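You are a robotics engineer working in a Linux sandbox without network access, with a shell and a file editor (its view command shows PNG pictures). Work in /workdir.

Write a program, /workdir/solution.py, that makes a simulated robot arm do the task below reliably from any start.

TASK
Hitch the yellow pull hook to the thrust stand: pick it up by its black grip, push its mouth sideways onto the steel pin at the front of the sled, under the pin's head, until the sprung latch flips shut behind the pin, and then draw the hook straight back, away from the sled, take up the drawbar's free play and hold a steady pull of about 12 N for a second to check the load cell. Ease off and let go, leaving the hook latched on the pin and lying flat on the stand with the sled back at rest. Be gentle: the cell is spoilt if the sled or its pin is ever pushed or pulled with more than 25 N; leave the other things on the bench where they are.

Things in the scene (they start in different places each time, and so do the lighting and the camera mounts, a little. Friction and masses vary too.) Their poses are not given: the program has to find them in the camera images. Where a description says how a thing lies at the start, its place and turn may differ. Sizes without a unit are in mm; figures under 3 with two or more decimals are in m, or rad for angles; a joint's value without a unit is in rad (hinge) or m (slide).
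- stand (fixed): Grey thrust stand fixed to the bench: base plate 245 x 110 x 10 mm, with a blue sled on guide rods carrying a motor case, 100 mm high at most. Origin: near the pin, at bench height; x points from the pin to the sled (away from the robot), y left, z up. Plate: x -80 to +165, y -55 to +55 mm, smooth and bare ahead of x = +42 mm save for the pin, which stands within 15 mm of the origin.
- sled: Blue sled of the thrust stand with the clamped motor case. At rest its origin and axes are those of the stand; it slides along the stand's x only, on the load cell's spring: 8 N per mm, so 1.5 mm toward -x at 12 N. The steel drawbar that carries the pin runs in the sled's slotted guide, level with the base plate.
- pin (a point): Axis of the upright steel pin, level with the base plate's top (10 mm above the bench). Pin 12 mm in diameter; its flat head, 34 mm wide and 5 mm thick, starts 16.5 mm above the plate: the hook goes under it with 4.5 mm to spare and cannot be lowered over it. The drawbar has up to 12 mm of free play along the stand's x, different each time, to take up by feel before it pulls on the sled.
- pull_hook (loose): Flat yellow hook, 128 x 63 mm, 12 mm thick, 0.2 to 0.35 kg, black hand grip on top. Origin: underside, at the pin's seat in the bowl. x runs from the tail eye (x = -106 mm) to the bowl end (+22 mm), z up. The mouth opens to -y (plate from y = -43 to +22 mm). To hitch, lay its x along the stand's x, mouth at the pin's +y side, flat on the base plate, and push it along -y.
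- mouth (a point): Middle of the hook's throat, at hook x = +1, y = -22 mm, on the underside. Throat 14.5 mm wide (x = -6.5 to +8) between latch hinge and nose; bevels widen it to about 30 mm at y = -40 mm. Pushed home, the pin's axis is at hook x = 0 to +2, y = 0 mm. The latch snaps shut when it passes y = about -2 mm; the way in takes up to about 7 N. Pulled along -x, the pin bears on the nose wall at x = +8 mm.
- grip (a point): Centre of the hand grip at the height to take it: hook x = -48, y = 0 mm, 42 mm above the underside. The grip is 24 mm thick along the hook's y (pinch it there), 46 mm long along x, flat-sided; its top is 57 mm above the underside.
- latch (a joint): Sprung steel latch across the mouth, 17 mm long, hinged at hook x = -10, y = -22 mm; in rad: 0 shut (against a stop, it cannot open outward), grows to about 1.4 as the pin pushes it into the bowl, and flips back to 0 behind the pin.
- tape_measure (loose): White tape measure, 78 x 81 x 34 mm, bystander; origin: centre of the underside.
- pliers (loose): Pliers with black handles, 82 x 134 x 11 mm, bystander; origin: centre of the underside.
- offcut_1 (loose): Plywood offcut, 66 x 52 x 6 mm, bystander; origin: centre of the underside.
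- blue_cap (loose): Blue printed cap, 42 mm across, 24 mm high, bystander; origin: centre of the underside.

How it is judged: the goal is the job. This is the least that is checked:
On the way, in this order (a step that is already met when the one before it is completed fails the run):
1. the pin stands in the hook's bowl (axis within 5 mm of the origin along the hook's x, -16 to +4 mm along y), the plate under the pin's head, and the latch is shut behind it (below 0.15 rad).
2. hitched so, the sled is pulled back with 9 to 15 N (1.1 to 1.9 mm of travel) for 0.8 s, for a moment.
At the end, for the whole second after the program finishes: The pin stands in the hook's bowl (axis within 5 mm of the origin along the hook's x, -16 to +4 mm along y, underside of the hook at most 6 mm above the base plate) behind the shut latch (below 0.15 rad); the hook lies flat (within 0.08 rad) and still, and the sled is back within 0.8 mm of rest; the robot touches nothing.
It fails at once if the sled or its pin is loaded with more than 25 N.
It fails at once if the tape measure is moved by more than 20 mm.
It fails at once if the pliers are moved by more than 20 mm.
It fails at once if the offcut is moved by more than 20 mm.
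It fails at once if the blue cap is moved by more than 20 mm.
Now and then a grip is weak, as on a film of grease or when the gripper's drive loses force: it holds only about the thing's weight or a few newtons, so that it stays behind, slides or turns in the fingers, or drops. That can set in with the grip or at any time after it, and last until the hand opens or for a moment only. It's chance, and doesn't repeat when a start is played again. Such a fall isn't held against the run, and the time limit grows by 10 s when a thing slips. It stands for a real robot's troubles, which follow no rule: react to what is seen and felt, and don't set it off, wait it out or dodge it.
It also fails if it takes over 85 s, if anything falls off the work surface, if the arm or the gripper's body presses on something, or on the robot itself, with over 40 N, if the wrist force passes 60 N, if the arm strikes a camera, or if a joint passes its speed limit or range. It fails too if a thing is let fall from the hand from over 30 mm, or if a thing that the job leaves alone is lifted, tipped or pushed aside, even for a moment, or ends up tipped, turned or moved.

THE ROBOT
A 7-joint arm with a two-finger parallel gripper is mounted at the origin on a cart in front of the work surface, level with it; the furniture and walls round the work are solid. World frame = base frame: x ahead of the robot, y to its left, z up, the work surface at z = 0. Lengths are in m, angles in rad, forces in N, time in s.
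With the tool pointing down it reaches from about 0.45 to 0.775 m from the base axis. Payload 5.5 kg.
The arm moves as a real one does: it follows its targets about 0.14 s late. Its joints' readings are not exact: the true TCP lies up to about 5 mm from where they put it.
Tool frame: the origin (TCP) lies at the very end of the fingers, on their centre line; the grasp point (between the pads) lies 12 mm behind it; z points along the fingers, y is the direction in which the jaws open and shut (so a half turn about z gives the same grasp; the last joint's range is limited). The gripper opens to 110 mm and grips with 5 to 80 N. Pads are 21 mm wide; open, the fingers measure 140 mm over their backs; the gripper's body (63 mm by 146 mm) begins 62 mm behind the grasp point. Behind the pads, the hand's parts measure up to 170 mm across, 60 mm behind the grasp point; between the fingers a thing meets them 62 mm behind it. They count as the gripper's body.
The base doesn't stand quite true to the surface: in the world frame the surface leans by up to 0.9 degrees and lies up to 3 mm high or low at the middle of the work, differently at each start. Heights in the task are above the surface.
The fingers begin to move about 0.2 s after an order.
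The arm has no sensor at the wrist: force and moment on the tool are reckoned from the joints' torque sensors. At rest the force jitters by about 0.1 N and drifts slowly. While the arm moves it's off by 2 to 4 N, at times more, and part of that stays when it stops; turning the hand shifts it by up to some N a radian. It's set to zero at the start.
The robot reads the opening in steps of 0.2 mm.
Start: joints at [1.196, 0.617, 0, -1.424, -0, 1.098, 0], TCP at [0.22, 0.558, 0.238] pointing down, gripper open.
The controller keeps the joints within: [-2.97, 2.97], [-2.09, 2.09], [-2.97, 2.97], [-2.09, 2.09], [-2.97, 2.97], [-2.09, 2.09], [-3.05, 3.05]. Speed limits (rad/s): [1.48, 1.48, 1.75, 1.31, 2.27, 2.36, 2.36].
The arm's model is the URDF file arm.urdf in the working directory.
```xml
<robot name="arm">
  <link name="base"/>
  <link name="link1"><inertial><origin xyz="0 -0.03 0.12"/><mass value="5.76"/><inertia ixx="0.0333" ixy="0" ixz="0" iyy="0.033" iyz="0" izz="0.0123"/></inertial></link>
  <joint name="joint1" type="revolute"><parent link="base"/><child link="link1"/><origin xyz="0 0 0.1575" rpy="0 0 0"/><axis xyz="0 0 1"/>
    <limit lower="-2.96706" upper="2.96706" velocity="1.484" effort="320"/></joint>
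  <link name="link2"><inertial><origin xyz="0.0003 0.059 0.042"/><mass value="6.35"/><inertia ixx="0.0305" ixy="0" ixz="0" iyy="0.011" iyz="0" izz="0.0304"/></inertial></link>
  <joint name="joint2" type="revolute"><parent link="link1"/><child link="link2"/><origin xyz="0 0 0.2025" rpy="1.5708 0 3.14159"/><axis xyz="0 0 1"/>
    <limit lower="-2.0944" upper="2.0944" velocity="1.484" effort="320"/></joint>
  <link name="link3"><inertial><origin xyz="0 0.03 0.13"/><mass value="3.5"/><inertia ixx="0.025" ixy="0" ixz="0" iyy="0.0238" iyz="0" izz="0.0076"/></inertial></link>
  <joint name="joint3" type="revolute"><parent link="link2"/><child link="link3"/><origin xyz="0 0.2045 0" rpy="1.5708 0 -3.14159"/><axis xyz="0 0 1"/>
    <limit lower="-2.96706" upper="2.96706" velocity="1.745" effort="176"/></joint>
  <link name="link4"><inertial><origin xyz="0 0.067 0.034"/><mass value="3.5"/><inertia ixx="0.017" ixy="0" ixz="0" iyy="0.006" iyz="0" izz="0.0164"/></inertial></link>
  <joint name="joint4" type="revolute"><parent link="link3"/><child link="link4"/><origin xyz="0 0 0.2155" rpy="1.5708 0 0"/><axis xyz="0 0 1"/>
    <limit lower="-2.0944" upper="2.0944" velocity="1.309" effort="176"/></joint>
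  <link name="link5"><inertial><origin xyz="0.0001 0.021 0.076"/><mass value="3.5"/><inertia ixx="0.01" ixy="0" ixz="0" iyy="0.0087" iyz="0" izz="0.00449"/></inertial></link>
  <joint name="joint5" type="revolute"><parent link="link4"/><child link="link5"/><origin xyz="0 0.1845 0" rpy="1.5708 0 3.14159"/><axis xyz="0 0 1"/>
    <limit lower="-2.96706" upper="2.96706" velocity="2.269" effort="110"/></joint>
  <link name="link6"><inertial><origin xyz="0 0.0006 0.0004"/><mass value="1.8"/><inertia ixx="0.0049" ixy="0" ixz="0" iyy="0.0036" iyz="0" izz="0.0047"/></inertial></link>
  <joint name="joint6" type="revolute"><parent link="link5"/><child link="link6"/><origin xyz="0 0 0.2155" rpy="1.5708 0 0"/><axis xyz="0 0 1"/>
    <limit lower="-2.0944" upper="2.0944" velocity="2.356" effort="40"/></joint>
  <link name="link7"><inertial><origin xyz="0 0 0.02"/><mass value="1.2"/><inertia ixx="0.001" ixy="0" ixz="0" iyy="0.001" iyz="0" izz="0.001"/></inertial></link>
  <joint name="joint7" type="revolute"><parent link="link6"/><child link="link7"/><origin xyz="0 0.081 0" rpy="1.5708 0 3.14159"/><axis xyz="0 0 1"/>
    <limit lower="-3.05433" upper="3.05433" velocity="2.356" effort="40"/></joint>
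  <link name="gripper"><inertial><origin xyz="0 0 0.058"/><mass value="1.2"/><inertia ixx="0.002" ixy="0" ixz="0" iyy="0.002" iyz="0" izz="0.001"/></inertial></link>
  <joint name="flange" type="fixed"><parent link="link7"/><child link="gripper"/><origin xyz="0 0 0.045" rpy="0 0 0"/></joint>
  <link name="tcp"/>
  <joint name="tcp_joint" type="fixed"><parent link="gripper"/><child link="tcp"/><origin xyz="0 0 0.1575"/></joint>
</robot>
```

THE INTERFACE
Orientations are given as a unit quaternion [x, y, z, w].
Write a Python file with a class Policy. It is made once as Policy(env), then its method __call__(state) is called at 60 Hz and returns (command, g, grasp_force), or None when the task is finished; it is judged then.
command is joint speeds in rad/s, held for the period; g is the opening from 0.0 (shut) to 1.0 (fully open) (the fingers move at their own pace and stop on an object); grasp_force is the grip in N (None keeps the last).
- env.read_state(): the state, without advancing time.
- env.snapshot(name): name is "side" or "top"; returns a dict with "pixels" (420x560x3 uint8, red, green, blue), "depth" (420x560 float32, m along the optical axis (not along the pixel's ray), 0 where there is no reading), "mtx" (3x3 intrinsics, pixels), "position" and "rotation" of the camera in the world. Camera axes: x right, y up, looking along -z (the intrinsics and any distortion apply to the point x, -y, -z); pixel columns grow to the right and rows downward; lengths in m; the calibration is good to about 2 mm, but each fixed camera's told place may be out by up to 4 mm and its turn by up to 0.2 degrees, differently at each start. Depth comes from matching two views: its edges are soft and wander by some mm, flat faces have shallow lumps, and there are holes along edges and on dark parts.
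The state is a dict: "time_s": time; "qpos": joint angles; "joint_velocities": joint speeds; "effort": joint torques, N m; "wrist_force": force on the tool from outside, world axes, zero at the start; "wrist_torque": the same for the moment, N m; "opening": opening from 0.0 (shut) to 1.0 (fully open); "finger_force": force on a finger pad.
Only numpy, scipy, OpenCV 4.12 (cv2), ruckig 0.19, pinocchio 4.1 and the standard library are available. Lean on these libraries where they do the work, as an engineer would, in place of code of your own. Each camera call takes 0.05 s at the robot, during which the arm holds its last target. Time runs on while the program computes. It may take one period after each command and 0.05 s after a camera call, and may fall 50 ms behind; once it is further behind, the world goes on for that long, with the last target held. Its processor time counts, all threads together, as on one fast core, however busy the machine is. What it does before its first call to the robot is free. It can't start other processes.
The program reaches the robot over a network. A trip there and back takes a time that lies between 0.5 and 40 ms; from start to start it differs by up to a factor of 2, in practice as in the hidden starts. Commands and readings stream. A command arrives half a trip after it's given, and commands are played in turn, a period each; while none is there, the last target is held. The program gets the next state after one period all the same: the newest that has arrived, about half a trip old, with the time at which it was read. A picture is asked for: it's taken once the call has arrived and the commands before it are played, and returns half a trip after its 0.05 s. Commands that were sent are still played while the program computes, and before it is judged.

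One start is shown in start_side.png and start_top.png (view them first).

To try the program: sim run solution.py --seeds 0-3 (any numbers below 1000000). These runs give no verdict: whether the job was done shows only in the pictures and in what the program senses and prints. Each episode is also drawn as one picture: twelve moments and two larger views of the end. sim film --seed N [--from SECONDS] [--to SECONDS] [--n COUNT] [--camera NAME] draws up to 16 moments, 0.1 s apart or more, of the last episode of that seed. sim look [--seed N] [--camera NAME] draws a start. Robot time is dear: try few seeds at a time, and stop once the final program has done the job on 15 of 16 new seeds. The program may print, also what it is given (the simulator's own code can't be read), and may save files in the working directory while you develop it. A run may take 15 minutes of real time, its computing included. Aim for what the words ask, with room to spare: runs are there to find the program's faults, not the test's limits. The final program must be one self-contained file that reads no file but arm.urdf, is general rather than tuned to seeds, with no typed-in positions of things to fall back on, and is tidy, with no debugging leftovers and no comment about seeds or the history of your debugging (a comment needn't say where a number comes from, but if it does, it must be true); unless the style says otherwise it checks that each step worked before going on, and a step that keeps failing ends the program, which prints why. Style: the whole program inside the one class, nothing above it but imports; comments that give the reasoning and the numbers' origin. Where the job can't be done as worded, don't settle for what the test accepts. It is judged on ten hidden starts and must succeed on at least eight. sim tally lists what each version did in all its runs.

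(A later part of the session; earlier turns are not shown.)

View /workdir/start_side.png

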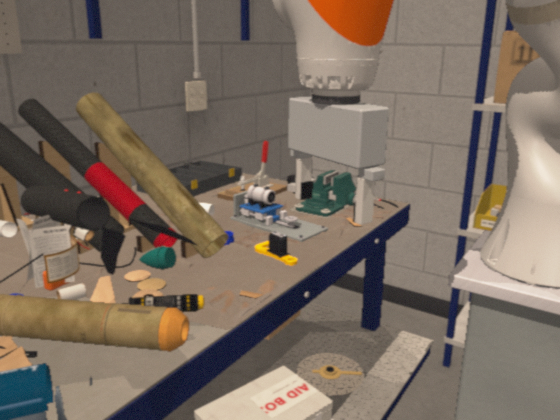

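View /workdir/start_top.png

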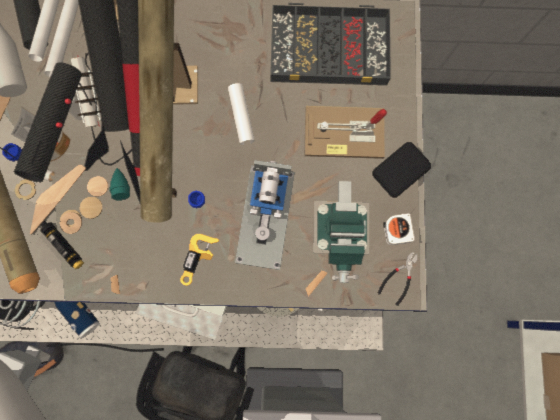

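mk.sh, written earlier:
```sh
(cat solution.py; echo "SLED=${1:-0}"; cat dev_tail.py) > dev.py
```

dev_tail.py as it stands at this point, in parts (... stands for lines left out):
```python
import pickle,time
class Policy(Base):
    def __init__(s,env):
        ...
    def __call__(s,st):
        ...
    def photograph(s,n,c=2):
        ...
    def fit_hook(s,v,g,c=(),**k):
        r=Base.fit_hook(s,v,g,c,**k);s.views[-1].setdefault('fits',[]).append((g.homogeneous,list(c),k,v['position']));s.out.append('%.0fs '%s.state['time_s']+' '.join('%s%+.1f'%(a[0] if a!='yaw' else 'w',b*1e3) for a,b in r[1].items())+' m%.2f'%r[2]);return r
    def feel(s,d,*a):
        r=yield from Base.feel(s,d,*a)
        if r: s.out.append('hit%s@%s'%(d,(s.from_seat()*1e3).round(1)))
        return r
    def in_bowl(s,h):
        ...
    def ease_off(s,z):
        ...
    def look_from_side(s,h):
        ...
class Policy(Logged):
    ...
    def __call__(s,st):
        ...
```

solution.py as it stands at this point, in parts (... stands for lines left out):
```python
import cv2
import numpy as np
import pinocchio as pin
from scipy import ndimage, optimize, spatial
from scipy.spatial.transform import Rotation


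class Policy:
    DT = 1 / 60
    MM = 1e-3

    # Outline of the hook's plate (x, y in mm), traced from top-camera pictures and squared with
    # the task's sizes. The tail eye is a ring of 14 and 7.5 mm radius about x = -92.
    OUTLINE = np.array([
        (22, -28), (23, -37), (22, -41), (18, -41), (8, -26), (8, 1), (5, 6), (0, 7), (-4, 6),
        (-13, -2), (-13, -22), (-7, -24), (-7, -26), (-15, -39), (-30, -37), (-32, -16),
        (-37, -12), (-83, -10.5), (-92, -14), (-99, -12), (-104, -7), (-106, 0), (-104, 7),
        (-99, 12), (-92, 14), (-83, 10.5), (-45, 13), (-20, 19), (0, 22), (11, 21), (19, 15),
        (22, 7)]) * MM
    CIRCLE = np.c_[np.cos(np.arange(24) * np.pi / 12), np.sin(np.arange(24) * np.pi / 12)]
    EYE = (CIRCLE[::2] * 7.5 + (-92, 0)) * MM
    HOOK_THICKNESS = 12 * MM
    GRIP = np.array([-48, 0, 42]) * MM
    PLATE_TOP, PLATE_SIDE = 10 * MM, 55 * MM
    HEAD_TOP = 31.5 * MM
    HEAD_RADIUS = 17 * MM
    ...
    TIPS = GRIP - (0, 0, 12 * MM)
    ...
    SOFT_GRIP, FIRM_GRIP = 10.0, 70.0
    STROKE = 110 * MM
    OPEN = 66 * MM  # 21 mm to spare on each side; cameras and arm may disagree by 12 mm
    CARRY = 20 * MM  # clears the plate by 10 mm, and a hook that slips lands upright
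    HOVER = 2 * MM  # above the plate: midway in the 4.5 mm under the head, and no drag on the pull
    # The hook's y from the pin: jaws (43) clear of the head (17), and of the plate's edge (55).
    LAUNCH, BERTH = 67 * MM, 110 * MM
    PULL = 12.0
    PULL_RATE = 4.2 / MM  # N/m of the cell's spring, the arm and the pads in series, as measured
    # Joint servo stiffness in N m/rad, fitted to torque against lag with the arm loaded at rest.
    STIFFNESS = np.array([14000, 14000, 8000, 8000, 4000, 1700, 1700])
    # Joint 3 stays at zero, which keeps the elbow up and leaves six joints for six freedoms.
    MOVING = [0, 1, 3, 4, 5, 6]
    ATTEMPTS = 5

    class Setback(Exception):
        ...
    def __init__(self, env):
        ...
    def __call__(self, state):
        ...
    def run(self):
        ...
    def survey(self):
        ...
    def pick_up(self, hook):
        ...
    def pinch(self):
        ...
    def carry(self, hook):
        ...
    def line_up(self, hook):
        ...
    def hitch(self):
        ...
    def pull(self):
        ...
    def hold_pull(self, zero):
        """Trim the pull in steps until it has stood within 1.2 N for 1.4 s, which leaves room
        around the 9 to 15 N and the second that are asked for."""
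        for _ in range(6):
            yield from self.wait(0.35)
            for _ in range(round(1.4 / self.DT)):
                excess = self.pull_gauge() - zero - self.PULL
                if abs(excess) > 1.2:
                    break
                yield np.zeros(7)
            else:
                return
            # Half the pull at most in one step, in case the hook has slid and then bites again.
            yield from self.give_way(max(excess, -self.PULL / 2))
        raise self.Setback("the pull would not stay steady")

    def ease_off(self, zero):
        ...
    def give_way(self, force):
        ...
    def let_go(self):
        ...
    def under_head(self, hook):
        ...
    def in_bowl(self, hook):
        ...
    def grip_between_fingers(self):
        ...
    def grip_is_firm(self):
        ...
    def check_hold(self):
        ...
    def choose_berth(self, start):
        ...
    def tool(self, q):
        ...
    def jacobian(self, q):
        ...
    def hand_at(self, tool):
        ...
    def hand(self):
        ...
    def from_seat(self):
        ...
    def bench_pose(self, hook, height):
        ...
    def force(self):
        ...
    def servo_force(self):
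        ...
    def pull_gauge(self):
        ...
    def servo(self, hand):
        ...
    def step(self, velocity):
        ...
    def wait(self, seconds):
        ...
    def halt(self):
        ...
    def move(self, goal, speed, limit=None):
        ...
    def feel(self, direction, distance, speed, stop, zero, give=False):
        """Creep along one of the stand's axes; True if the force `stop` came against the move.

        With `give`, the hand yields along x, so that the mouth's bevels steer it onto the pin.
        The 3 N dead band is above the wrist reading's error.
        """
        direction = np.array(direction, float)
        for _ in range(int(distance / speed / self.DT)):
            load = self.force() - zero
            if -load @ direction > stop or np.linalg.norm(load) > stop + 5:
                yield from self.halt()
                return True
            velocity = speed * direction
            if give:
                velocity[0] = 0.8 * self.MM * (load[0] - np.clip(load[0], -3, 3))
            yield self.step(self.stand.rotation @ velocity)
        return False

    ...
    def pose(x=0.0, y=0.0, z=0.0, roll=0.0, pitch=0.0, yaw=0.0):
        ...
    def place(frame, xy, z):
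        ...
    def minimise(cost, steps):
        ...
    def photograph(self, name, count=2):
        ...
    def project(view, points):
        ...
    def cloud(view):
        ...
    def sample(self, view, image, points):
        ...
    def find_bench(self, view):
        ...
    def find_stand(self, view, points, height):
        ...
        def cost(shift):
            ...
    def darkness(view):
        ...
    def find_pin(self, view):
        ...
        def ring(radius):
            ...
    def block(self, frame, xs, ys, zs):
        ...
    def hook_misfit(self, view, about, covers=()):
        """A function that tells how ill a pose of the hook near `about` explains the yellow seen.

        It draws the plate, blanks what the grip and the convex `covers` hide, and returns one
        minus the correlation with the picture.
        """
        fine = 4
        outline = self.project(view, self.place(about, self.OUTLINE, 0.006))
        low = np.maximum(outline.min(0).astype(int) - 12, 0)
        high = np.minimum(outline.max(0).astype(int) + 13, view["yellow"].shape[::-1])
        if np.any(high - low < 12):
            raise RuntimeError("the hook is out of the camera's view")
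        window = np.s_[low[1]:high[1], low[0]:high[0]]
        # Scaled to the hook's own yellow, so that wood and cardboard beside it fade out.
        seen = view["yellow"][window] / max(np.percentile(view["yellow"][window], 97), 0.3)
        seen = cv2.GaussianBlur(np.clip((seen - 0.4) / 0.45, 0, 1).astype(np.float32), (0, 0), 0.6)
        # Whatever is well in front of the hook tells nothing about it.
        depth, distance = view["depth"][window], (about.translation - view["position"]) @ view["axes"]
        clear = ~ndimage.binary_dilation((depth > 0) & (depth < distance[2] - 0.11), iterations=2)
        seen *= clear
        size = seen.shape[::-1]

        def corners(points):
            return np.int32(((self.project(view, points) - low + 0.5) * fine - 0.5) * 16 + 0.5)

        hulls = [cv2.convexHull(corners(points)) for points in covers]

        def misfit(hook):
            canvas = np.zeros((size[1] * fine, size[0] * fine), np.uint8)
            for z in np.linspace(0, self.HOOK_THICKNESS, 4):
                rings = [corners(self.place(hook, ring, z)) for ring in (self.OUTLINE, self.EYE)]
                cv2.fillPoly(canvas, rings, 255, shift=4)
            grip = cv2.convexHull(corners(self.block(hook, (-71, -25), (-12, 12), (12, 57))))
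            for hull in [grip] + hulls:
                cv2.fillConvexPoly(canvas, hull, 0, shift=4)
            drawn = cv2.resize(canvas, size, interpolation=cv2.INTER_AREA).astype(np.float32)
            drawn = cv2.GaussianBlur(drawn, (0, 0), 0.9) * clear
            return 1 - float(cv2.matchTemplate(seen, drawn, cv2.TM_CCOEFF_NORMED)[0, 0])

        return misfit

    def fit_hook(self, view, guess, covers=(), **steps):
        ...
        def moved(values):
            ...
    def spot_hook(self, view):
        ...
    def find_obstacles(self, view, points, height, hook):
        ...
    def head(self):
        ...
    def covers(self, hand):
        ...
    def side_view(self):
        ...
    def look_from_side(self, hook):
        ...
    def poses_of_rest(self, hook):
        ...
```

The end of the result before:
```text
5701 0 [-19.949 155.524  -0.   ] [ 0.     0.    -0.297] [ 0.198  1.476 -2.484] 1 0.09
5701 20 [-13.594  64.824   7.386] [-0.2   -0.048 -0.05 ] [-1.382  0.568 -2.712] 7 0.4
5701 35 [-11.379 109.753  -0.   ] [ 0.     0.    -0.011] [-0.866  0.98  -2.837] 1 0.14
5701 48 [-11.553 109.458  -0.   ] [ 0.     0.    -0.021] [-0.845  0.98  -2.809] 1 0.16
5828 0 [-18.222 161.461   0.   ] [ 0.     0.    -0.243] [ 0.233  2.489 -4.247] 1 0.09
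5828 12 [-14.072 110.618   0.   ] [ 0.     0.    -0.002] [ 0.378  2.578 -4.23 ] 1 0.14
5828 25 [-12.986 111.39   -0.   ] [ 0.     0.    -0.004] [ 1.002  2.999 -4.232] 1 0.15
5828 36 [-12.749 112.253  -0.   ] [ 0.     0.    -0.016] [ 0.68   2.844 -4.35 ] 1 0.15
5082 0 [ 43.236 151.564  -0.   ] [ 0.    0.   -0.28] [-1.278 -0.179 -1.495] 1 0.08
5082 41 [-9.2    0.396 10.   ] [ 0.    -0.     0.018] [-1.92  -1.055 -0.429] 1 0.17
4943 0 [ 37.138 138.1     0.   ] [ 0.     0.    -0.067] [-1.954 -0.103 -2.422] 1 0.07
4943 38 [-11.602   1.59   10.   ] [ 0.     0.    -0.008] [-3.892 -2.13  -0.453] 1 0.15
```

```bash
cd /workdir; sh mk.sh 0 1; sim run dev.py --seeds 1,5,6,7,8 | tee last.txt
```

```text
seed 1: ran (58.01 s, 0.42 s of it while the program computed)
  peaks (forces smoothed over 0.04 s; joint_speed as a share of its limit): {'wrist_N': 13.96, 'joint_speed': 0.52}
  printed:
    fault at 8.8583
    At 9.1 s: the grip gave way.
    The hook is latched, the cell checked and the hand clear.
    id 5828 0s x+0.8 y+0.5 w-53.5 m0.02 | LIES [-18.2 161.4  -0. ] [ 0.     0.    -0.243] | 5s y+1.9 m0.05 | 6s x+0.5 z-1.7 p-6.5 m0.03 | 8s x+0.3 z-2.0 p-4.0 m0.03 | 18s x+0.3 y+0.3 w+55.9 m0.03 | LIES [-13.3  83.6   4.3] [-0.175 -0.017 -0.013] | 24s y-0.1 m0.08 | 25s x-0.4 z-1.9 p-4.0 m0.03 | 26s x+0.3 z-2.0 p-12.5 m0.03 | hit(0, 0, -1)@[-0.1 67.   0.1] | 30s x-0.2 z-1.9 p-4.4 m0.03 | hit(0, -1, 0)@[-0.  -1.   1.9] | hit(0, 1, 0)@[-0.2 13.9  1.8] | 46s x-0.6 z-1.9 p-0.1 m0.04 | hit(-1, 0, 0)@[-3.1  2.1  2.2] | PULL 12.1 | hit(0, 0, -1)@[-1.2  2.1  0.7] | 56s x-2.7 y-1.4 w+61.7 m0.03 | END pin [ 2.4 -2.9  0. ]
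seed 5: ran (83.88 s, 0.58 s of it while the program computed)
  peaks (forces smoothed over 0.04 s; joint_speed as a share of its limit): {'wrist_N': 16.48, 'joint_speed': 0.68}
  printed:
    fault at 12.3917
    At 12.6 s: the grip gave way.
    At 34.4 s: the grip gave way.
    The hook is latched, the cell checked and the hand clear.
    id 5701 0s x-1.8 y+0.3 w+54.2 m0.02 | LIES [-20.  155.6  -0. ] [ 0.     0.    -0.297] | 5s y-2.0 m0.07 | 6s x+0.7 z-1.0 p+17.1 m0.04 | 8s x+0.9 z-1.1 p+12.7 m0.04 | hit(0, 0, -1)@[-0.1 67.  -0.3] | 12s x+0.7 z-1.0 p+10.7 m0.04 | hit(0, 0, -1)@[1.000e-01 1.099e+02 5.200e+00] | 20s x-1.4 y+0.7 w+57.5 m0.05 | LIES [-14.   64.9   7.5] [-0.199 -0.05  -0.05 ] | 26s y-1.2 m0.07 | 27s x-0.2 z-1.1 p+30.5 m0.03 | 28s x-0.0 z-0.4 p+27.2 m0.04 | hit(0, 0, -1)@[ 0.  67.  -0.5] | 33s x+0.4 z-0.6 p+19.1 m0.04 | hit(0, 0, -1)@[-1.0e-01  1.1e+02 -7.9e+00] | 45s x-0.5 y-0.4 w-46.9 m0.03 | LIES [-11.5 109.8   0. ] [ 0.     0.    -0.008] | 50s y+1.1 m0.10 | 51s x+0.6 z-1.3 p+12.3 m0.04 | 52s x-0.1 z-1.5 p+3.9 m0.04 | hit(0, 0, -1)@[-0.1 67.  -0.3] | 56s x-0.0 z-1.5 p+1.9 m0.05 | hit(0, -1, 0)@[-0.  -0.1  2. ] | hit(0, 1, 0)@[-0.1 14.5  1.9] | 71s x-0.3 z-1.4 p+8.4 m0.04 | hit(-1, 0, 0)@[-3.4  2.9  2.1] | PULL 11.9 | 82s x-0.4 y-0.8 w-47.1 m0.04 | END pin [ 1.4 -1.8 -0. ]
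seed 6: ran (72.2 s, 0.35 s of it while the program computed)
  peaks (forces smoothed over 0.04 s; joint_speed as a share of its limit): {'wrist_N': 13.39, 'joint_speed': 0.49}
  printed:
    fault at 18.6083
    At 18.8 s: the grip gave way.
    The hook is latched, the cell checked and the hand clear.
    id 5536 0s x-1.3 y+1.7 w+15.5 m0.03 | LIES [-46.2 203.5  -0. ] [ 0.    0.   -0.08] | 5s y-2.4 m0.07 | 6s x+1.7 z-1.4 p+4.6 m0.04 | 8s x+0.4 z-1.0 p+5.0 m0.04 | hit(0, 0, -1)@[-0.1 67.  -0.7] | 12s x-0.3 z-0.9 p+3.7 m0.04 | 32s x+0.4 y-1.2 w-55.7 m0.03 | LIES [-9.7 82.8  4.3] [-0.175 -0.015 -0.024] | 37s y+0.0 m0.06 | 39s x+0.5 z-0.5 p+1.6 m0.04 | 40s x+0.2 z-0.3 p-8.6 m0.04 | hit(0, 0, -1)@[-0.1 67.  -0.2] | 44s x-0.2 z+0.0 p+1.1 m0.04 | hit(0, -1, 0)@[-0.   1.1  2. ] | hit(0, 1, 0)@[-0.2 15.9  1.8] | 59s x-0.3 z-0.2 p-16.0 m0.03 | hit(-1, 0, 0)@[-8.1  4.2  2.2] | PULL 11.7 | 71s x+0.4 y-1.7 w-31.6 m0.03 | END pin [ 2.7 -2.5 -0. ]
seed 7: ran (43.37 s, 0.16 s of it while the program computed)
  peaks (forces smoothed over 0.04 s; joint_speed as a share of its limit): {'wrist_N': 13.24, 'joint_speed': 0.49}
  printed:
    fault at 32.45
    The hook is latched, the cell checked and the hand clear.
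    id 5405 0s x+0.3 y+0.8 w-30.1 m0.03 | LIES [-37.3 170.8   0. ] [ 0.    -0.     0.328] | 5s y-2.9 m0.08 | 6s x+1.3 z-1.3 p+8.8 m0.04 | 7s x+1.8 z-1.4 p+15.8 m0.03 | hit(0, 0, -1)@[-0.1 67.  -0.3] | 12s x+0.8 z-1.0 p+14.0 m0.03 | hit(0, -1, 0)@[-0.7 -1.9  2. ] | hit(0, 1, 0)@[-0.8 12.8  1.9] | 28s x+0.9 z-1.5 p+6.2 m0.02 | hit(-1, 0, 0)@[-14.2   1.2   2.2] | PULL 11.2 | hit(0, 0, -1)@[-16.    1.2   2.2] | 42s x-1.8 y-1.2 w+23.7 m0.03 | END pin [ 2.4 -1.8  0. ]
seed 8: ran (58.68 s, 0.22 s of it while the program computed)
  peaks (forces smoothed over 0.04 s; joint_speed as a share of its limit): {'wrist_N': 12.48, 'joint_speed': 0.5}
  printed:
    At 5.5 s: the pinch is weak; opening to pinch again.
    fault at 9.15
    At 10.0 s: the grip gave way.
    The hook is latched, the cell checked and the hand clear.
    id 4959 0s x-2.1 y+1.0 w+51.1 m0.03 | LIES [130.7 129.3   0. ] [ 0.     0.    -0.205] | 7s y-3.5 m0.12 | 8s x+0.9 z-1.5 p+8.9 m0.11 | 17s x+0.1 y+0.1 w-15.4 m0.02 | LIES [ 17.2 110.4  -0. ] [ 0.     0.    -0.012] | 22s y-0.1 m0.04 | 23s x+0.7 z-1.6 p+6.2 m0.02 | 24s x+0.7 z-1.3 p+2.7 m0.02 | hit(0, 0, -1)@[-0.1 67.  -0.4] | 28s x-0.1 z-1.1 p-0.3 m0.02 | hit(0, -1, 0)@[-0.1 -0.9  2. ] | hit(0, 1, 0)@[-0.2 13.8  1.9] | 44s x-0.6 z-1.1 p+3.3 m0.02 | hit(-1, 0, 0)@[-13.9   2.1   2.2] | PULL 11.4 | 57s x+0.3 y-1.3 w-7.4 m0.03 | END pin [ 2.1 -2.4 -0. ]
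seed 1 drawn, picture: /workdir/pics/film_33_1.png
seed 5 drawn, picture: /workdir/pics/film_33_5.png
seed 6 drawn, picture: /workdir/pics/film_33_6.png
seed 7 drawn, picture: /workdir/pics/film_33_7.png
seed 8 drawn, picture: /workdir/pics/film_33_8.png
5 run
```

```bash
cd /workdir; python - <<'E'
s=open('solution.py').read()
def rep(a,b):
    global s
    assert a in s,a;s=s.replace(a,b)
rep("within 1.2 N for","within 0.8 N for");rep("abs(excess) > 1.2","abs(excess) > 0.8");rep("for _ in range(6):\n            yield from self.wait(0.35)","for _ in range(7):\n            yield from self.wait(0.35)")
rep("# Joint servo stiffness in N m/rad, fitted to torque against lag with the arm loaded at rest.","# Joint servo stiffness in N m/rad: round figures near a fit of torque to lag, loaded at rest.")
rep('''class Policy:
''','''class Policy:
    """Hitch the pull hook to the thrust stand and check the load cell.

    The top camera finds stand, pin and hook; since it sees them all, its own error cancels. The
    side camera watches the hook in the hand. The plate's height, the end of the push, the shut
    latch and the drawbar's free play are found by feel. After any setback the hook is put down,
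    looked for afresh and taken up from where it lies.
    """

''')
open('solution.py','w').write(s)
E
awk 'length>100{print FILENAME": "FNR}' solution.py; sed -n 1,345p solution.py
```

```text
solution.py: 341
solution.py: 582
import cv2
import numpy as np
import pinocchio as pin
from scipy import ndimage, optimize, spatial
from scipy.spatial.transform import Rotation


class Policy:
    """Hitch the pull hook to the thrust stand and check the load cell.

    The top camera finds stand, pin and hook; since it sees them all, its own error cancels. The
    side camera watches the hook in the hand. The plate's height, the end of the push, the shut
    latch and the drawbar's free play are found by feel. After any setback the hook is put down,
    looked for afresh and taken up from where it lies.
    """

    DT = 1 / 60
    MM = 1e-3

    # Outline of the hook's plate (x, y in mm), traced from top-camera pictures and squared with
    # the task's sizes. The tail eye is a ring of 14 and 7.5 mm radius about x = -92.
    OUTLINE = np.array([
        (22, -28), (23, -37), (22, -41), (18, -41), (8, -26), (8, 1), (5, 6), (0, 7), (-4, 6),
        (-13, -2), (-13, -22), (-7, -24), (-7, -26), (-15, -39), (-30, -37), (-32, -16),
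        (-37, -12), (-83, -10.5), (-92, -14), (-99, -12), (-104, -7), (-106, 0), (-104, 7),
        (-99, 12), (-92, 14), (-83, 10.5), (-45, 13), (-20, 19), (0, 22), (11, 21), (19, 15),
        (22, 7)]) * MM
    CIRCLE = np.c_[np.cos(np.arange(24) * np.pi / 12), np.sin(np.arange(24) * np.pi / 12)]
    EYE = (CIRCLE[::2] * 7.5 + (-92, 0)) * MM
    HOOK_THICKNESS = 12 * MM
    GRIP = np.array([-48, 0, 42]) * MM
    PLATE_TOP, PLATE_SIDE = 10 * MM, 55 * MM
    HEAD_TOP = 31.5 * MM
    HEAD_RADIUS = 17 * MM

    # The fingertips go 12 mm below the grip point, which puts the pads' middle on it.
    TIPS = GRIP - (0, 0, 12 * MM)
    # 12 N at 36 mm below the pads twists the hook with 0.43 N m, so the pinch must be firm. The
    # fingers shut softly first, since they push the hook into line.
    SOFT_GRIP, FIRM_GRIP = 10.0, 70.0
    STROKE = 110 * MM
    OPEN = 66 * MM  # 21 mm to spare on each side; cameras and arm may disagree by 12 mm
    CARRY = 20 * MM  # clears the plate by 10 mm, and a hook that slips lands upright
    HOVER = 2 * MM  # above the plate: midway in the 4.5 mm under the head, and no drag on the pull
    # The hook's y from the pin: jaws (43) clear of the head (17), and of the plate's edge (55).
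    LAUNCH, BERTH = 67 * MM, 110 * MM
    PULL = 12.0
    PULL_RATE = 4.2 / MM  # N/m of the cell's spring, the arm and the pads in series, as measured
    # Joint servo stiffness in N m/rad: round figures near a fit of torque to lag, loaded at rest.
    STIFFNESS = np.array([14000, 14000, 8000, 8000, 4000, 1700, 1700])
    # Joint 3 stays at zero, which keeps the elbow up and leaves six joints for six freedoms.
    MOVING = [0, 1, 3, 4, 5, 6]
    ATTEMPTS = 5

    class Setback(Exception):
        """A step went wrong in a way that putting the hook down and looking again may mend."""

    def __init__(self, env):
        self.env = env
        self.model = pin.buildModelFromUrdf("arm.urdf")
        self.data = self.model.createData()
        self.tcp = self.model.getFrameId("tcp")
        self.state = env.read_state()
        self.target = np.array(self.state["qpos"], float)
        self.home = self.tool(self.target)
        self.width, self.grip_force = self.OPEN, self.SOFT_GRIP
        self.holding = self.latched = False
        self.sag = 0.0  # how far the hook was last seen to hang below its place in the hand
        # All poses are as the top camera sees them. These take the arm and the side camera there.
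        self.arm_shift, self.side_shift = np.zeros(3), None
        # Of the two ways round to pinch, this one keeps joint 7 near the middle of its range.
        self.grasp = self.pose(*self.TIPS, pitch=np.pi)
        self.bench = self.stand = self.seat = self.berth = self.obstacles = self.top_view = None
        self.job = self.run()

    def __call__(self, state):
        self.state = state
        try:
            return next(self.job), self.width / self.STROKE, self.grip_force
        except StopIteration:
            return None
        except RuntimeError as reason:
            print(f"Giving up: {reason}.")
            return None

    # ------------------------------------------------------------------ the job
    # Each step is a generator that yields one period's joint speeds at a time.

    def run(self):
        hook = self.survey()
        for _ in range(self.ATTEMPTS):
            pulled = False
            try:
                hook = yield from self.pick_up(hook)
                if self.under_head(hook):
                    yield from self.line_up(hook)
                else:
                    yield from self.carry(hook)
                yield from self.hitch()
                yield from self.pull()
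                pulled = True
            except self.Setback as reason:
                print(f"At {self.state['time_s']:.1f} s: {reason}.")
            yield from self.let_go()
            hook = self.survey()
            if pulled:
                if self.in_bowl(hook):
                    print("The hook is latched, the cell checked and the hand clear.")
                    return
                print("The hook is not seen seated on the pin.")
        raise RuntimeError(f"the job failed {self.ATTEMPTS} times")

    def survey(self):
        """With the arm out of the way, find the stand (once), the pin and the hook from above."""
        view = self.photograph("top", 4)
        first = self.stand is None
        if first:
            self.bench, points, height = self.find_bench(view)
            self.stand = self.find_stand(view, points, height)
        # The seat is the hook's pose when pushed home, with the pin 1 mm along its x.
        self.seat = self.stand * self.pose(self.find_pin(view) - self.MM, 0, self.PLATE_TOP)
        hook = self.spot_hook(view)
        if abs(self.stand.actInv(hook.act(self.GRIP))[1]) < self.PLATE_SIDE:
            hook = hook * self.pose(z=self.PLATE_TOP)
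        hook, _, misfit = self.fit_hook(view, hook, [self.head()], x=0.003, y=0.003, yaw=0.05)
        if misfit > 0.3:
            raise RuntimeError("the hook is not to be seen lying upright")
        if first:
            self.obstacles = self.find_obstacles(view, points, height, hook)
        self.berth, self.top_view = self.choose_berth(hook), view
        return hook

    def pick_up(self, hook):
        """Pinch the grip and return the pose in which the hook then lies."""
        self.width, self.grip_force = self.OPEN, self.SOFT_GRIP
        yield from self.move(self.bench_pose(hook, 0.085), 0.2)
        yield from self.wait(0.15)
        hook = self.look_from_side(hook)
        yield from self.move(hook * self.pose(z=0.045), 0.1, limit=15)
        yield from self.move(hook, 0.04, limit=12)
        yield from self.pinch()

        # The fingers have drawn the hook onto their centre line, so its move along y shows the
        # arm's error that way. The error along x rides along in the grip and cancels.
        _, moved, misfit = self.fit_hook(self.side_view(), hook, self.covers(hook), y=0.004)
        if misfit > 0.3 or abs(moved["y"]) > 0.02:
            raise self.Setback("the hook was upset as the fingers shut")
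        self.arm_shift -= hook.rotation[:, 1] * moved["y"]
        self.holding, self.sag = True, 0.0
        return self.hand()

    def pinch(self):
        """Shut the fingers on the grip, afresh if the pads do not report a firm hold."""
        for _ in range(3):
            self.width = 0.0
            yield from self.wait(0.6)
            if not self.grip_between_fingers():
                raise self.Setback("the fingers did not shut on the grip")
            self.grip_force = self.FIRM_GRIP
            yield from self.wait(0.35)
            if self.grip_is_firm():
                return
            print(f"At {self.state['time_s']:.1f} s: the pinch is weak; opening to pinch again.")
            self.width, self.grip_force = self.OPEN, self.SOFT_GRIP
            yield from self.wait(0.6)
        raise self.Setback("the pinch stays weak")

    def carry(self, hook):
        """Bring the hook beside the pin and find the plate's height by touch."""
        yield from self.move(self.bench_pose(hook, self.CARRY), 0.03, limit=15)
        yield from self.check_hold()
        yield from self.move(self.berth, 0.07, limit=15)
        # A hook that has sagged would strike the plate's edge: look first, then cross slowly.
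        yield from self.check_hold()
        yield from self.move(self.seat * self.pose(0, self.LAUNCH, 0.006), 0.025, limit=12)
        yield from self.wait(0.2)
        if not (yield from self.feel((0, 0, -1), 0.012, 0.004, 5, self.force())):
            raise self.Setback("the plate was not felt under the hook")
        self.seat = self.seat * self.pose(z=self.from_seat()[2])
        yield from self.move(self.seat * self.pose(0, self.LAUNCH, self.HOVER), 0.01)
        yield from self.check_hold()

    def line_up(self, hook):
        """Raise a hook that was taken up at the pin off the plate, and square it to the stand."""
        _, y, z = self.seat.actInv(hook.translation)
        self.seat = self.seat * self.pose(z=z)
        yield from self.wait(0.2)
        yield from self.move(hook * self.pose(z=self.HOVER), 0.005, limit=12)
        yield from self.move(self.seat * self.pose(0, max(y, 0.003), self.HOVER), 0.003, limit=12)
        yield from self.check_hold()

    def hitch(self):
        """Push the mouth onto the pin until the bowl meets it, then prove the latch shut.

        A hard stop sideways builds about 8 N per mm and takes some 0.1 s to answer, so the speeds
        keep the load well under 25 N wherever one is met.
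        """
        zero = self.force()
        # Stage: (goal's y, speed, force that means a stop). Pin and latch meet at y = 30 mm, and
        # the latch takes up to 7 N; it has nearly let go in the last 6 mm.
        for y, speed, stop in ((0.033, 0.009, 10), (0.006, 0.006, 12), (-0.008, 0.003, 8)):
            if (yield from self.feel((0, -1, 0), self.from_seat()[1] - y, speed, stop, zero, True)):
                break
        else:
            raise self.Setback("the pin was not felt in the bowl")
        home = self.from_seat()[1]
        if home > 0.008:
            raise self.Setback(f"the hook was stopped {home / self.MM:.0f} mm short of home")

        # Drawn back, a shut latch meets the pin after about 15 mm; an open one lets it out.
        caught = yield from self.feel((0, 1, 0), 0.011, 0.008, 9, zero, True)
        if not caught and not (yield from self.feel((0, 1, 0), 0.011, 0.004, 6, zero, True)):
            raise self.Setback("the latch did not hold")
        if self.from_seat()[1] - home < 0.009:
            raise self.Setback("the hook is wedged on the pin")
        self.latched = True
        x = self.from_seat()[0]
        yield from self.move(self.seat * self.pose(x, home + 0.003, self.HOVER), 0.008, limit=14)
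        yield from self.check_hold()

    def pull(self):
        """Take up the free play, hold the pull, and ease off whatever came of it."""
        zero = self.pull_gauge()
        try:
            # 12 mm of free play, 2 mm in the bowl, 2 mm of spring and give, 2 mm to spare.
            if not (yield from self.feel((-1, 0, 0), 0.018, 0.004, 8, self.force())):
                raise self.Setback("no pull built up, so the hook slides in the fingers")
            yield from self.hold_pull(zero)
        except self.Setback:
            yield from self.ease_off(zero)
            raise
        yield from self.ease_off(zero)

    def hold_pull(self, zero):
        """Trim the pull in steps until it has stood within 0.8 N for 1.4 s, which leaves room
        around the 9 to 15 N and the second that are asked for."""
        for _ in range(7):
            yield from self.wait(0.35)
            for _ in range(round(1.4 / self.DT)):
                excess = self.pull_gauge() - zero - self.PULL
                if abs(excess) > 0.8:
                    break
                yield np.zeros(7)
            else:
                return
            # Half the pull at most in one step, in case the hook has slid and then bites again.
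            yield from self.give_way(max(excess, -self.PULL / 2))
        raise self.Setback("the pull would not stay steady")

    def ease_off(self, zero):
        """Give way 4 N (1 mm) more than the spring asks, which leaves the pin loose in the bowl."""
        self.holding = False
        yield from self.wait(0.3)
        yield from self.give_way(np.clip(self.pull_gauge() - zero, 0, 15) + 4)

    def give_way(self, force):
        yield from self.move(self.hand() * self.pose(force / self.PULL_RATE), 0.004)

    def let_go(self):
        """Set the hook down flat, open the hand and clear the top camera's view."""
        self.holding = False
        if self.width == 0 and self.state["opening"] * self.STROKE > 15 * self.MM:
            yield from self.wait(0.2)
            zero, y = self.force(), self.from_seat()[1]
            # Left halfway, the hook would tip off the plate's edge or be flicked off by the
            # latch's spring, so it goes back to the bench, unless the latch proves to hold it.
            if not self.latched and y < self.BERTH - 0.005:
                if not (yield from self.feel((0, 1, 0), self.LAUNCH - y, 0.012, 9, zero)):
                    yield from self.move(self.berth, 0.03)
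            _, y, z = self.from_seat()
            drop = z - self.sag + (0 if y < self.LAUNCH else self.PLATE_TOP)
            yield from self.feel((0, 0, -1), drop, 0.003 if drop < 0.005 else 0.006, 6, zero)
            yield from self.wait(0.15)
        self.width, self.grip_force = self.OPEN, self.SOFT_GRIP
        yield from self.wait(0.5)
        yield from self.move(self.bench_pose(self.hand(), 0.11), 0.12)
        yield from self.move(self.hand_at(self.home), 0.22)
        yield from self.wait(0.1)

    # ------------------------------------------------------------------ checks

    def under_head(self, hook):
        x, y, _ = self.seat.actInv(hook.translation)
        return abs(x) < 0.04 and abs(y) < 0.06

    def in_bowl(self, hook):
        x, y, _ = hook.actInv(self.seat.act(np.array([self.MM, 0, 0])))
        return abs(x) < 5 * self.MM and -16 * self.MM < y < 4 * self.MM

    def grip_between_fingers(self):
        return abs(self.state["opening"] * self.STROKE - 24 * self.MM) < 3 * self.MM

    def grip_is_firm(self):
        return self.state["finger_force"] > self.FIRM_GRIP / 2 and self.grip_between_fingers()

    def check_hold(self):
        """See from the side that the hook has neither slid nor turned between the pads."""
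        yield from self.wait(0.25)
        hand = self.hand()
        _, slip, misfit = self.fit_hook(
            self.side_view(), hand, self.covers(hand), x=0.003, z=0.003, pitch=0.03)
        yield from self.wait(0.05)
        # Up to these, bevels and the room under the head cope; the fit scatters by a fifth as much.
        if misfit > 0.3 or max(abs(slip["x"]), abs(slip["z"])) > 0.005 or abs(slip["pitch"]) > 0.04:
            self.sag = max(-slip["z"] - 0.003, 0)
            raise self.Setback("the hook has slipped in the fingers")

    def choose_berth(self, start):
        """The last stop before the plate, set back as far as it takes to miss what stands about."""
        launch = self.seat * self.pose(0, self.LAUNCH)
        options = []
        for back in (0, 0.02, 0.04, 0.06):
            berth = self.seat * self.pose(-back, self.BERTH, self.CARRY - self.PLATE_TOP)
            if back and np.linalg.norm(berth.act(self.TIPS)[:2]) < 0.44:
                break
            swept = [self.place(pin.SE3.Interpolate(end, berth, share), self.OUTLINE, 0)[:, :2]
                     for end in (start, launch) for share in np.linspace(0.1, 1, 10)]
            options.append((min(self.obstacles.query(np.vstack(swept))[0].min(), 0.02), berth))
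        return max(options, key=lambda option: option[0])[1]

    # ------------------------------------------------------------------ motion

    def tool(self, q):
        pin.framesForwardKinematics(self.model, self.data, q)
        return self.data.oMf[self.tcp].copy()

    def jacobian(self, q):
        return pin.computeFrameJacobian(self.model, self.data, q, self.tcp, pin.LOCAL_WORLD_ALIGNED)

    def hand_at(self, tool):
        return self.pose(*-self.arm_shift) * tool * self.grasp.inverse()

    def hand(self):
        """The commanded pose of the hand, told as the pose of a hook held in it."""
        return self.hand_at(self.tool(self.target))

    def from_seat(self):
        return self.seat.actInv(self.hand().translation)

    def bench_pose(self, hook, height):
        """The pose level with the bench, at a height over it, that has the hook's place and turn."""
        local = self.bench.actInv(hook)
        yaw = pin.rpy.matrixToRpy(local.rotation)[2]
        return self.bench * self.pose(*local.translation[:2], height, yaw=yaw)
```

```bash
cd /workdir; python - <<'E'
s=open('solution.py').read()
def between(a,b,new):
    global s
    i=s.index(a);j=s.index(b,i);s=s[:i]+new+s[j:]
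def rep(a,b):
    global s
    assert a in s,a;s=s.replace(a,b)
between("    def hitch(self):","    def pull(self):",'''    def hitch(self):
        """Push the mouth onto the pin, prove the latch shut, and centre the pin in the bowl."""
        zero = self.force()
        # A stop may be only the wrist reading's error on top of the latch: try once more, harder.
        for extra in (0, 2):
            home = yield from self.push_home(zero, extra)
            if home < 0.008 and (yield from self.latch_holds(zero, home)):
                break
        else:
            raise self.Setback(f"the latch did not shut ({home / self.MM:.0f} mm short of home)")
        self.latched = True
        # 1 mm forward takes the nose wall off the pin, so that the pull starts from no load.
        x = self.from_seat()[0] + self.MM
        yield from self.move(self.seat * self.pose(x, home + 0.003, self.HOVER), 0.008, limit=14)
        yield from self.check_hold()

    def push_home(self, zero, extra):
        """Push along -y until something stops the hook, and return the y at which it did.

        A hard stop sideways builds about 8 N per mm and takes some 0.1 s to answer, so these
        speeds keep the load under 25 N wherever one is met.
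        """
        # Stage: (goal's y, speed, force that means a stop). Pin and latch meet at y = 30 mm, and
        # the latch takes up to 7 N; it has nearly let go in the last 6 mm.
        for y, speed, stop in ((0.033, 0.009, 10), (0.006, 0.006, 12), (-0.008, 0.003, 8)):
            distance = self.from_seat()[1] - y
            if (yield from self.feel((0, -1, 0), distance, speed, stop + extra, zero, give=True)):
                yield from self.wait(0.1)
                return self.from_seat()[1]
        raise self.Setback("the pin was not felt in the bowl")

    def latch_holds(self, zero, home):
        """Drawn back, a shut latch meets the pin after about 15 mm; an open one lets it out."""
        for speed, stop in ((0.008, 9), (0.004, 6)):
            if (yield from self.feel((0, 1, 0), 0.011, speed, stop, zero, give=True)):
                return self.from_seat()[1] - home > 0.009
        return False

''')
rep('''2 mm in the bowl, 2 mm of spring and give, 2 mm to spare.
            if not (yield from self.feel((-1, 0, 0), 0.018,''','''3 mm in the bowl, 2 mm of spring and give, 2 mm to spare.
            if not (yield from self.feel((-1, 0, 0), 0.019,''')
rep("0.012, 0.004, 5, self.force()","0.012, 0.004, 7, self.force()")
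rep("np.linalg.norm(load) > stop + 5","np.linalg.norm(load) > min(stop + 5, 16)")
rep('''        The 3 N dead band is above the wrist reading's error.
''','''        The 3 N dead band keeps most of the wrist reading's error out. A load that is 5 N over
        `stop`, or 16 N, in any direction ends the move too.
''')
rep('''"""The pose level with the bench, at a height over it, that has the hook's place and turn."""''','''"""The pose level with the bench, at a height over it, with the hook's place and turn."""''')
rep('''        depth, distance = view["depth"][window], (about.translation - view["position"]) @ view["axes"]
        clear = ~ndimage.binary_dilation((depth > 0) & (depth < distance[2] - 0.11), iterations=2)
''','''        depth = view["depth"][window]
        distance = (about.translation - view["position"]) @ view["axes"][:, 2]
        clear = ~ndimage.binary_dilation((depth > 0) & (depth < distance - 0.11), iterations=2)
''')
rep("The top camera finds stand, pin and hook; since it sees them all, its own error cancels. The\n    side camera watches the hook in the hand. The plate's height, the end of the push, the shut\n    latch and the drawbar's free play are found by feel. After any setback the hook is put down,\n    looked for afresh and taken up from where it lies.","The top camera finds stand, pin and hook; as it sees them all, most of its own error cancels.\n    The side camera watches the hook in the hand. The plate's height, the end of the push, the\n    shut latch and the drawbar's free play are found by feel. After any setback the hook is put\n    down, looked for afresh and taken up from where it lies.")
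rep('''        """Give way 4 N (1 mm) more than the spring asks, which leaves the pin loose in the bowl."""''','''        """Give way 4 N (1 mm) more than the spring asks, to leave the pin loose in the bowl."""''')
rep('''print("The hook is latched, the cell checked and the hand clear.")''','''print(f"Done: the hook is latched on the pin and held {pulled:.1f} N.")''')
rep("            pulled = False\n","            pulled = None\n")
rep("                yield from self.pull()\n                pulled = True\n","                pulled = yield from self.pull()\n")
rep("            if pulled:\n","            if pulled is not None:\n")
rep('''"""Take up the free play, hold the pull, and ease off whatever came of it."""''','''"""Take up the free play, hold the pull, ease off in any case; return the force held."""''')
rep("            yield from self.hold_pull(zero)\n","            held = yield from self.hold_pull(zero)\n")
rep("            raise\n        yield from self.ease_off(zero)\n","            raise\n        yield from self.ease_off(zero)\n        return held\n")
rep("            else:\n                return\n            # Half","            else:\n                return self.PULL + excess\n            # Half")
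open('solution.py','w').write(s)
d=open('dev_tail.py').read().replace("def feel(s,d,*a):","def feel(s,d,*a,**k):").replace("Base.feel(s,d,*a)","Base.feel(s,d,*a,**k)");open('dev_tail.py','w').write(d)
E
awk 'length>100{print FILENAME": "FNR}' solution.py; sim run solution.py --seeds 100-107 | grep -v drawn
```

```text
seed 100: ran (40.78 s, 0.2 s of it while the program computed)
  peaks (forces smoothed over 0.04 s; joint_speed as a share of its limit): {'wrist_N': 11.72, 'joint_speed': 0.5}
  printed:
    Done: the hook is latched on the pin and held 11.8 N.
seed 101: ran (41.09 s, 0.08 s of it while the program computed)
  peaks (forces smoothed over 0.04 s; joint_speed as a share of its limit): {'wrist_N': 13.08, 'joint_speed': 0.49}
  printed:
    Done: the hook is latched on the pin and held 12.1 N.
seed 102: ran (39.83 s, 0.12 s of it while the program computed)
  peaks (forces smoothed over 0.04 s; joint_speed as a share of its limit): {'wrist_N': 11.59, 'joint_speed': 0.47}
  printed:
    Done: the hook is latched on the pin and held 11.9 N.
seed 103: ran (55.67 s, 0.25 s of it while the program computed)
  peaks (forces smoothed over 0.04 s; joint_speed as a share of its limit): {'wrist_N': 12.34, 'joint_speed': 0.48}
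  printed:
    At 6.1 s: the grip gave way.
    Done: the hook is latched on the pin and held 11.4 N.
seed 104: ran (40.65 s, 0.06 s of it while the program computed)
  peaks (forces smoothed over 0.04 s; joint_speed as a share of its limit): {'wrist_N': 12.05, 'joint_speed': 0.5}
  printed:
    Done: the hook is latched on the pin and held 11.8 N.
seed 105: ran (42.47 s, 0.12 s of it while the program computed)
  peaks (forces smoothed over 0.04 s; joint_speed as a share of its limit): {'wrist_N': 13.15, 'joint_speed': 0.49}
  printed:
    Done: the hook is latched on the pin and held 11.9 N.
seed 106: ran (43.22 s, 0.22 s of it while the program computed)
  peaks (forces smoothed over 0.04 s; joint_speed as a share of its limit): {'wrist_N': 13.29, 'joint_speed': 0.49}
  printed:
    Done: the hook is latched on the pin and held 11.6 N.
seed 107: ran (42.21 s, 0.1 s of it while the program computed)
  peaks (forces smoothed over 0.04 s; joint_speed as a share of its limit): {'wrist_N': 13.46, 'joint_speed': 0.54}
  printed:
    Done: the hook is latched on the pin and held 12.0 N.
8 run
```

```bash
cd /workdir; sim run solution.py --seeds 108-115 | grep -v drawn; sim tally | tail -3; ls pics | grep -E '_1[01][0-9].png'
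python - <<'E'
import cv2,glob,numpy as np
ims=[]
for s in range(100,116):
    im=cv2.imread(glob.glob(f'pics/film_*_{s}.png')[0]);c=cv2.resize(im[850:1020,205:375],None,fx=2.5,fy=2.5,interpolation=cv2.INTER_CUBIC);c=cv2.convertScaleAbs(c,alpha=1.4);cv2.putText(c,str(s),(5,20),0,.7,(255,255,255),2);ims.append(c)
cv2.imwrite('o.png',np.vstack([np.hstack(ims[i:i+4]) for i in range(0,16,4)]))
E
```

View /workdir/o.png

```text
seed 108: ran (42.05 s, 0.07 s of it while the program computed)
  peaks (forces smoothed over 0.04 s; joint_speed as a share of its limit): {'wrist_N': 13.11, 'joint_speed': 0.47}
  printed:
    Done: the hook is latched on the pin and held 12.0 N.
seed 109: ran (41.43 s, 0.19 s of it while the program computed)
  peaks (forces smoothed over 0.04 s; joint_speed as a share of its limit): {'wrist_N': 11.96, 'joint_speed': 0.49}
  printed:
    Done: the hook is latched on the pin and held 11.5 N.
seed 110: ran (41.38 s, 0.07 s of it while the program computed)
  peaks (forces smoothed over 0.04 s; joint_speed as a share of its limit): {'wrist_N': 12.5, 'joint_speed': 0.48}
  printed:
    Done: the hook is latched on the pin and held 11.6 N.
seed 111: ran (41.53 s, 0.12 s of it while the program computed)
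  peaks (forces smoothed over 0.04 s; joint_speed as a share of its limit): {'wrist_N': 13.77, 'joint_speed': 0.47}
  printed:
    Done: the hook is latched on the pin and held 12.0 N.
seed 112: ran (41.74 s, 0.16 s of it while the program computed)
  peaks (forces smoothed over 0.04 s; joint_speed as a share of its limit): {'wrist_N': 12.52, 'joint_speed': 0.45}
  printed:
    Done: the hook is latched on the pin and held 11.6 N.
seed 113: ran (41.39 s, 0.12 s of it while the program computed)
  peaks (forces smoothed over 0.04 s; joint_speed as a share of its limit): {'wrist_N': 13.73, 'joint_speed': 0.52}
  printed:
    Done: the hook is latched on the pin and held 11.9 N.
seed 114: ran (42.27 s, 0.07 s of it while the program computed)
  peaks (forces smoothed over 0.04 s; joint_speed as a share of its limit): {'wrist_N': 12.58, 'joint_speed': 0.52}
  printed:
    Done: the hook is latched on the pin and held 11.7 N.
seed 115: ran (39.78 s, 0.25 s of it while the program computed)
  peaks (forces smoothed over 0.04 s; joint_speed as a share of its limit): {'wrist_N': 11.44, 'joint_speed': 0.5}
  printed:
    Done: the hook is latched on the pin and held 11.8 N.
8 run
version 6, dev.py: 6 runs, on seeds 0-5; peak wrist force 31 N, highest fall 10 mm, largest shift of a thing to be left alone 0 mm
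version 7, dev.py: 5 runs, on seeds 1,5-8; peak wrist force 16 N, highest fall 10 mm, largest shift of a thing to be left alone 0 mm
version 8, solution.py as it stands: 16 runs, on seeds 100-115; peak wrist force 14 N, highest fall 0 mm, largest shift of a thing to be left alone 0 mm
film_41_100.png
film_41_101.png
film_41_102.png
film_41_103.png
film_41_104.png
film_41_105.png
film_41_106.png
film_41_107.png
film_49_108.png
film_49_109.png
film_49_110.png
film_49_111.png
film_49_112.png
film_49_113.png
film_49_114.png
film_49_115.png
```

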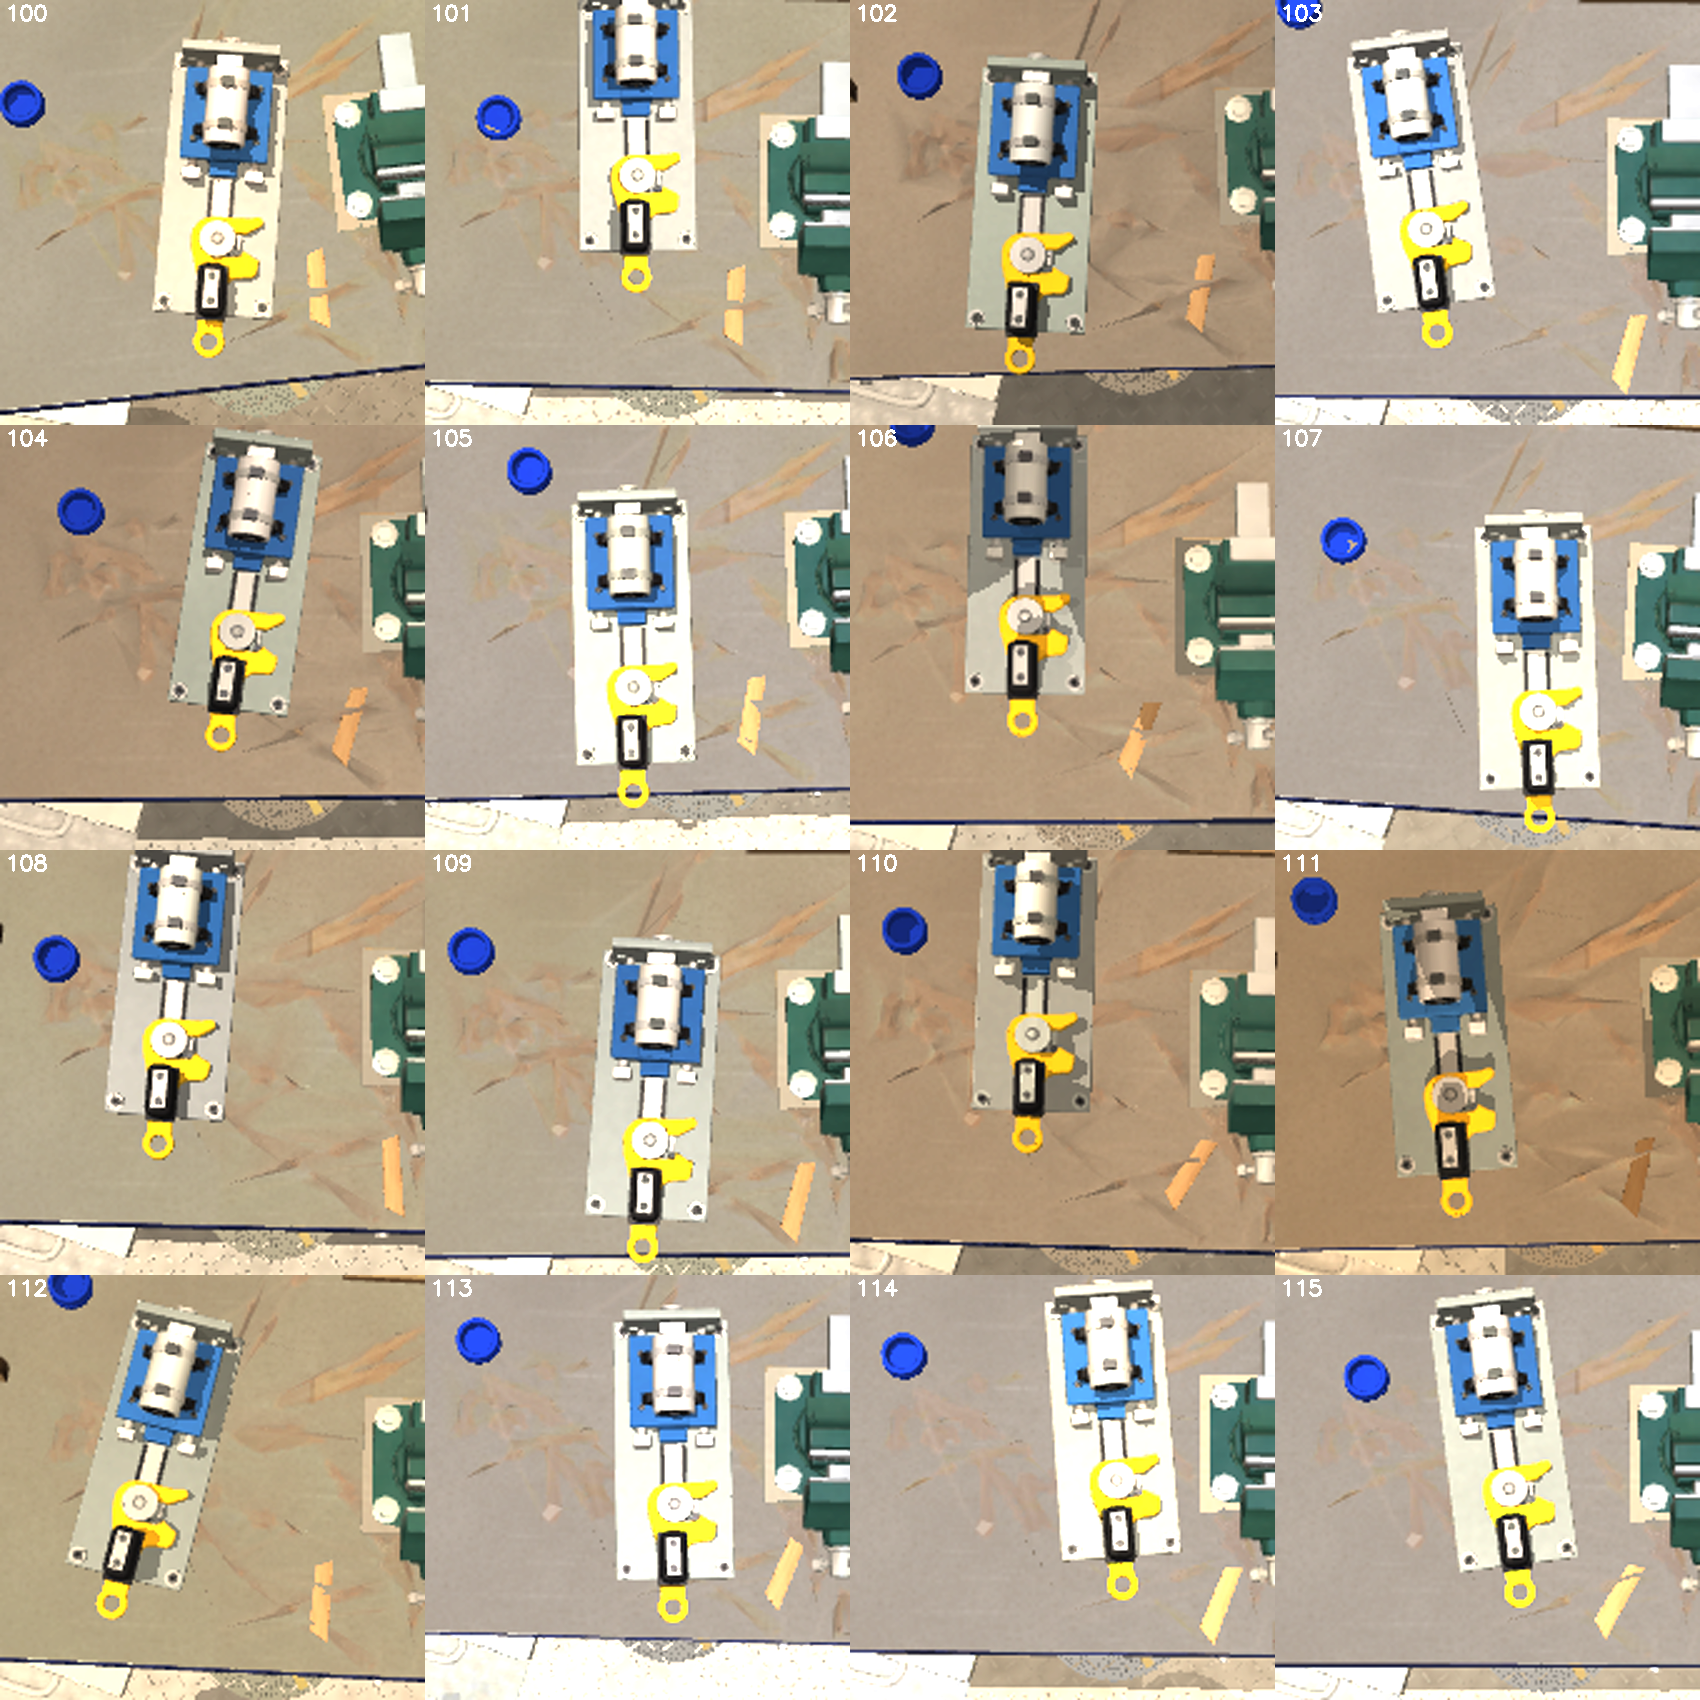

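```bash
cd /workdir; rm -rf data __pycache__ part_*.py vis.py tv.py v.py p.py p2.py t2.py tune.py sled.py lib.py exp.py grab.py dev.py dev_tail.py mk.sh last.txt o.png o2.png all_*.png; ls; sim tally | tail -1
```

```text
arm.urdf
pics
solution.py
start_side.png
start_top.png
version 8, solution.py as it stands: 16 runs, on seeds 100-115; peak wrist force 14 N, highest fall 0 mm, largest shift of a thing to be left alone 0 mm
```

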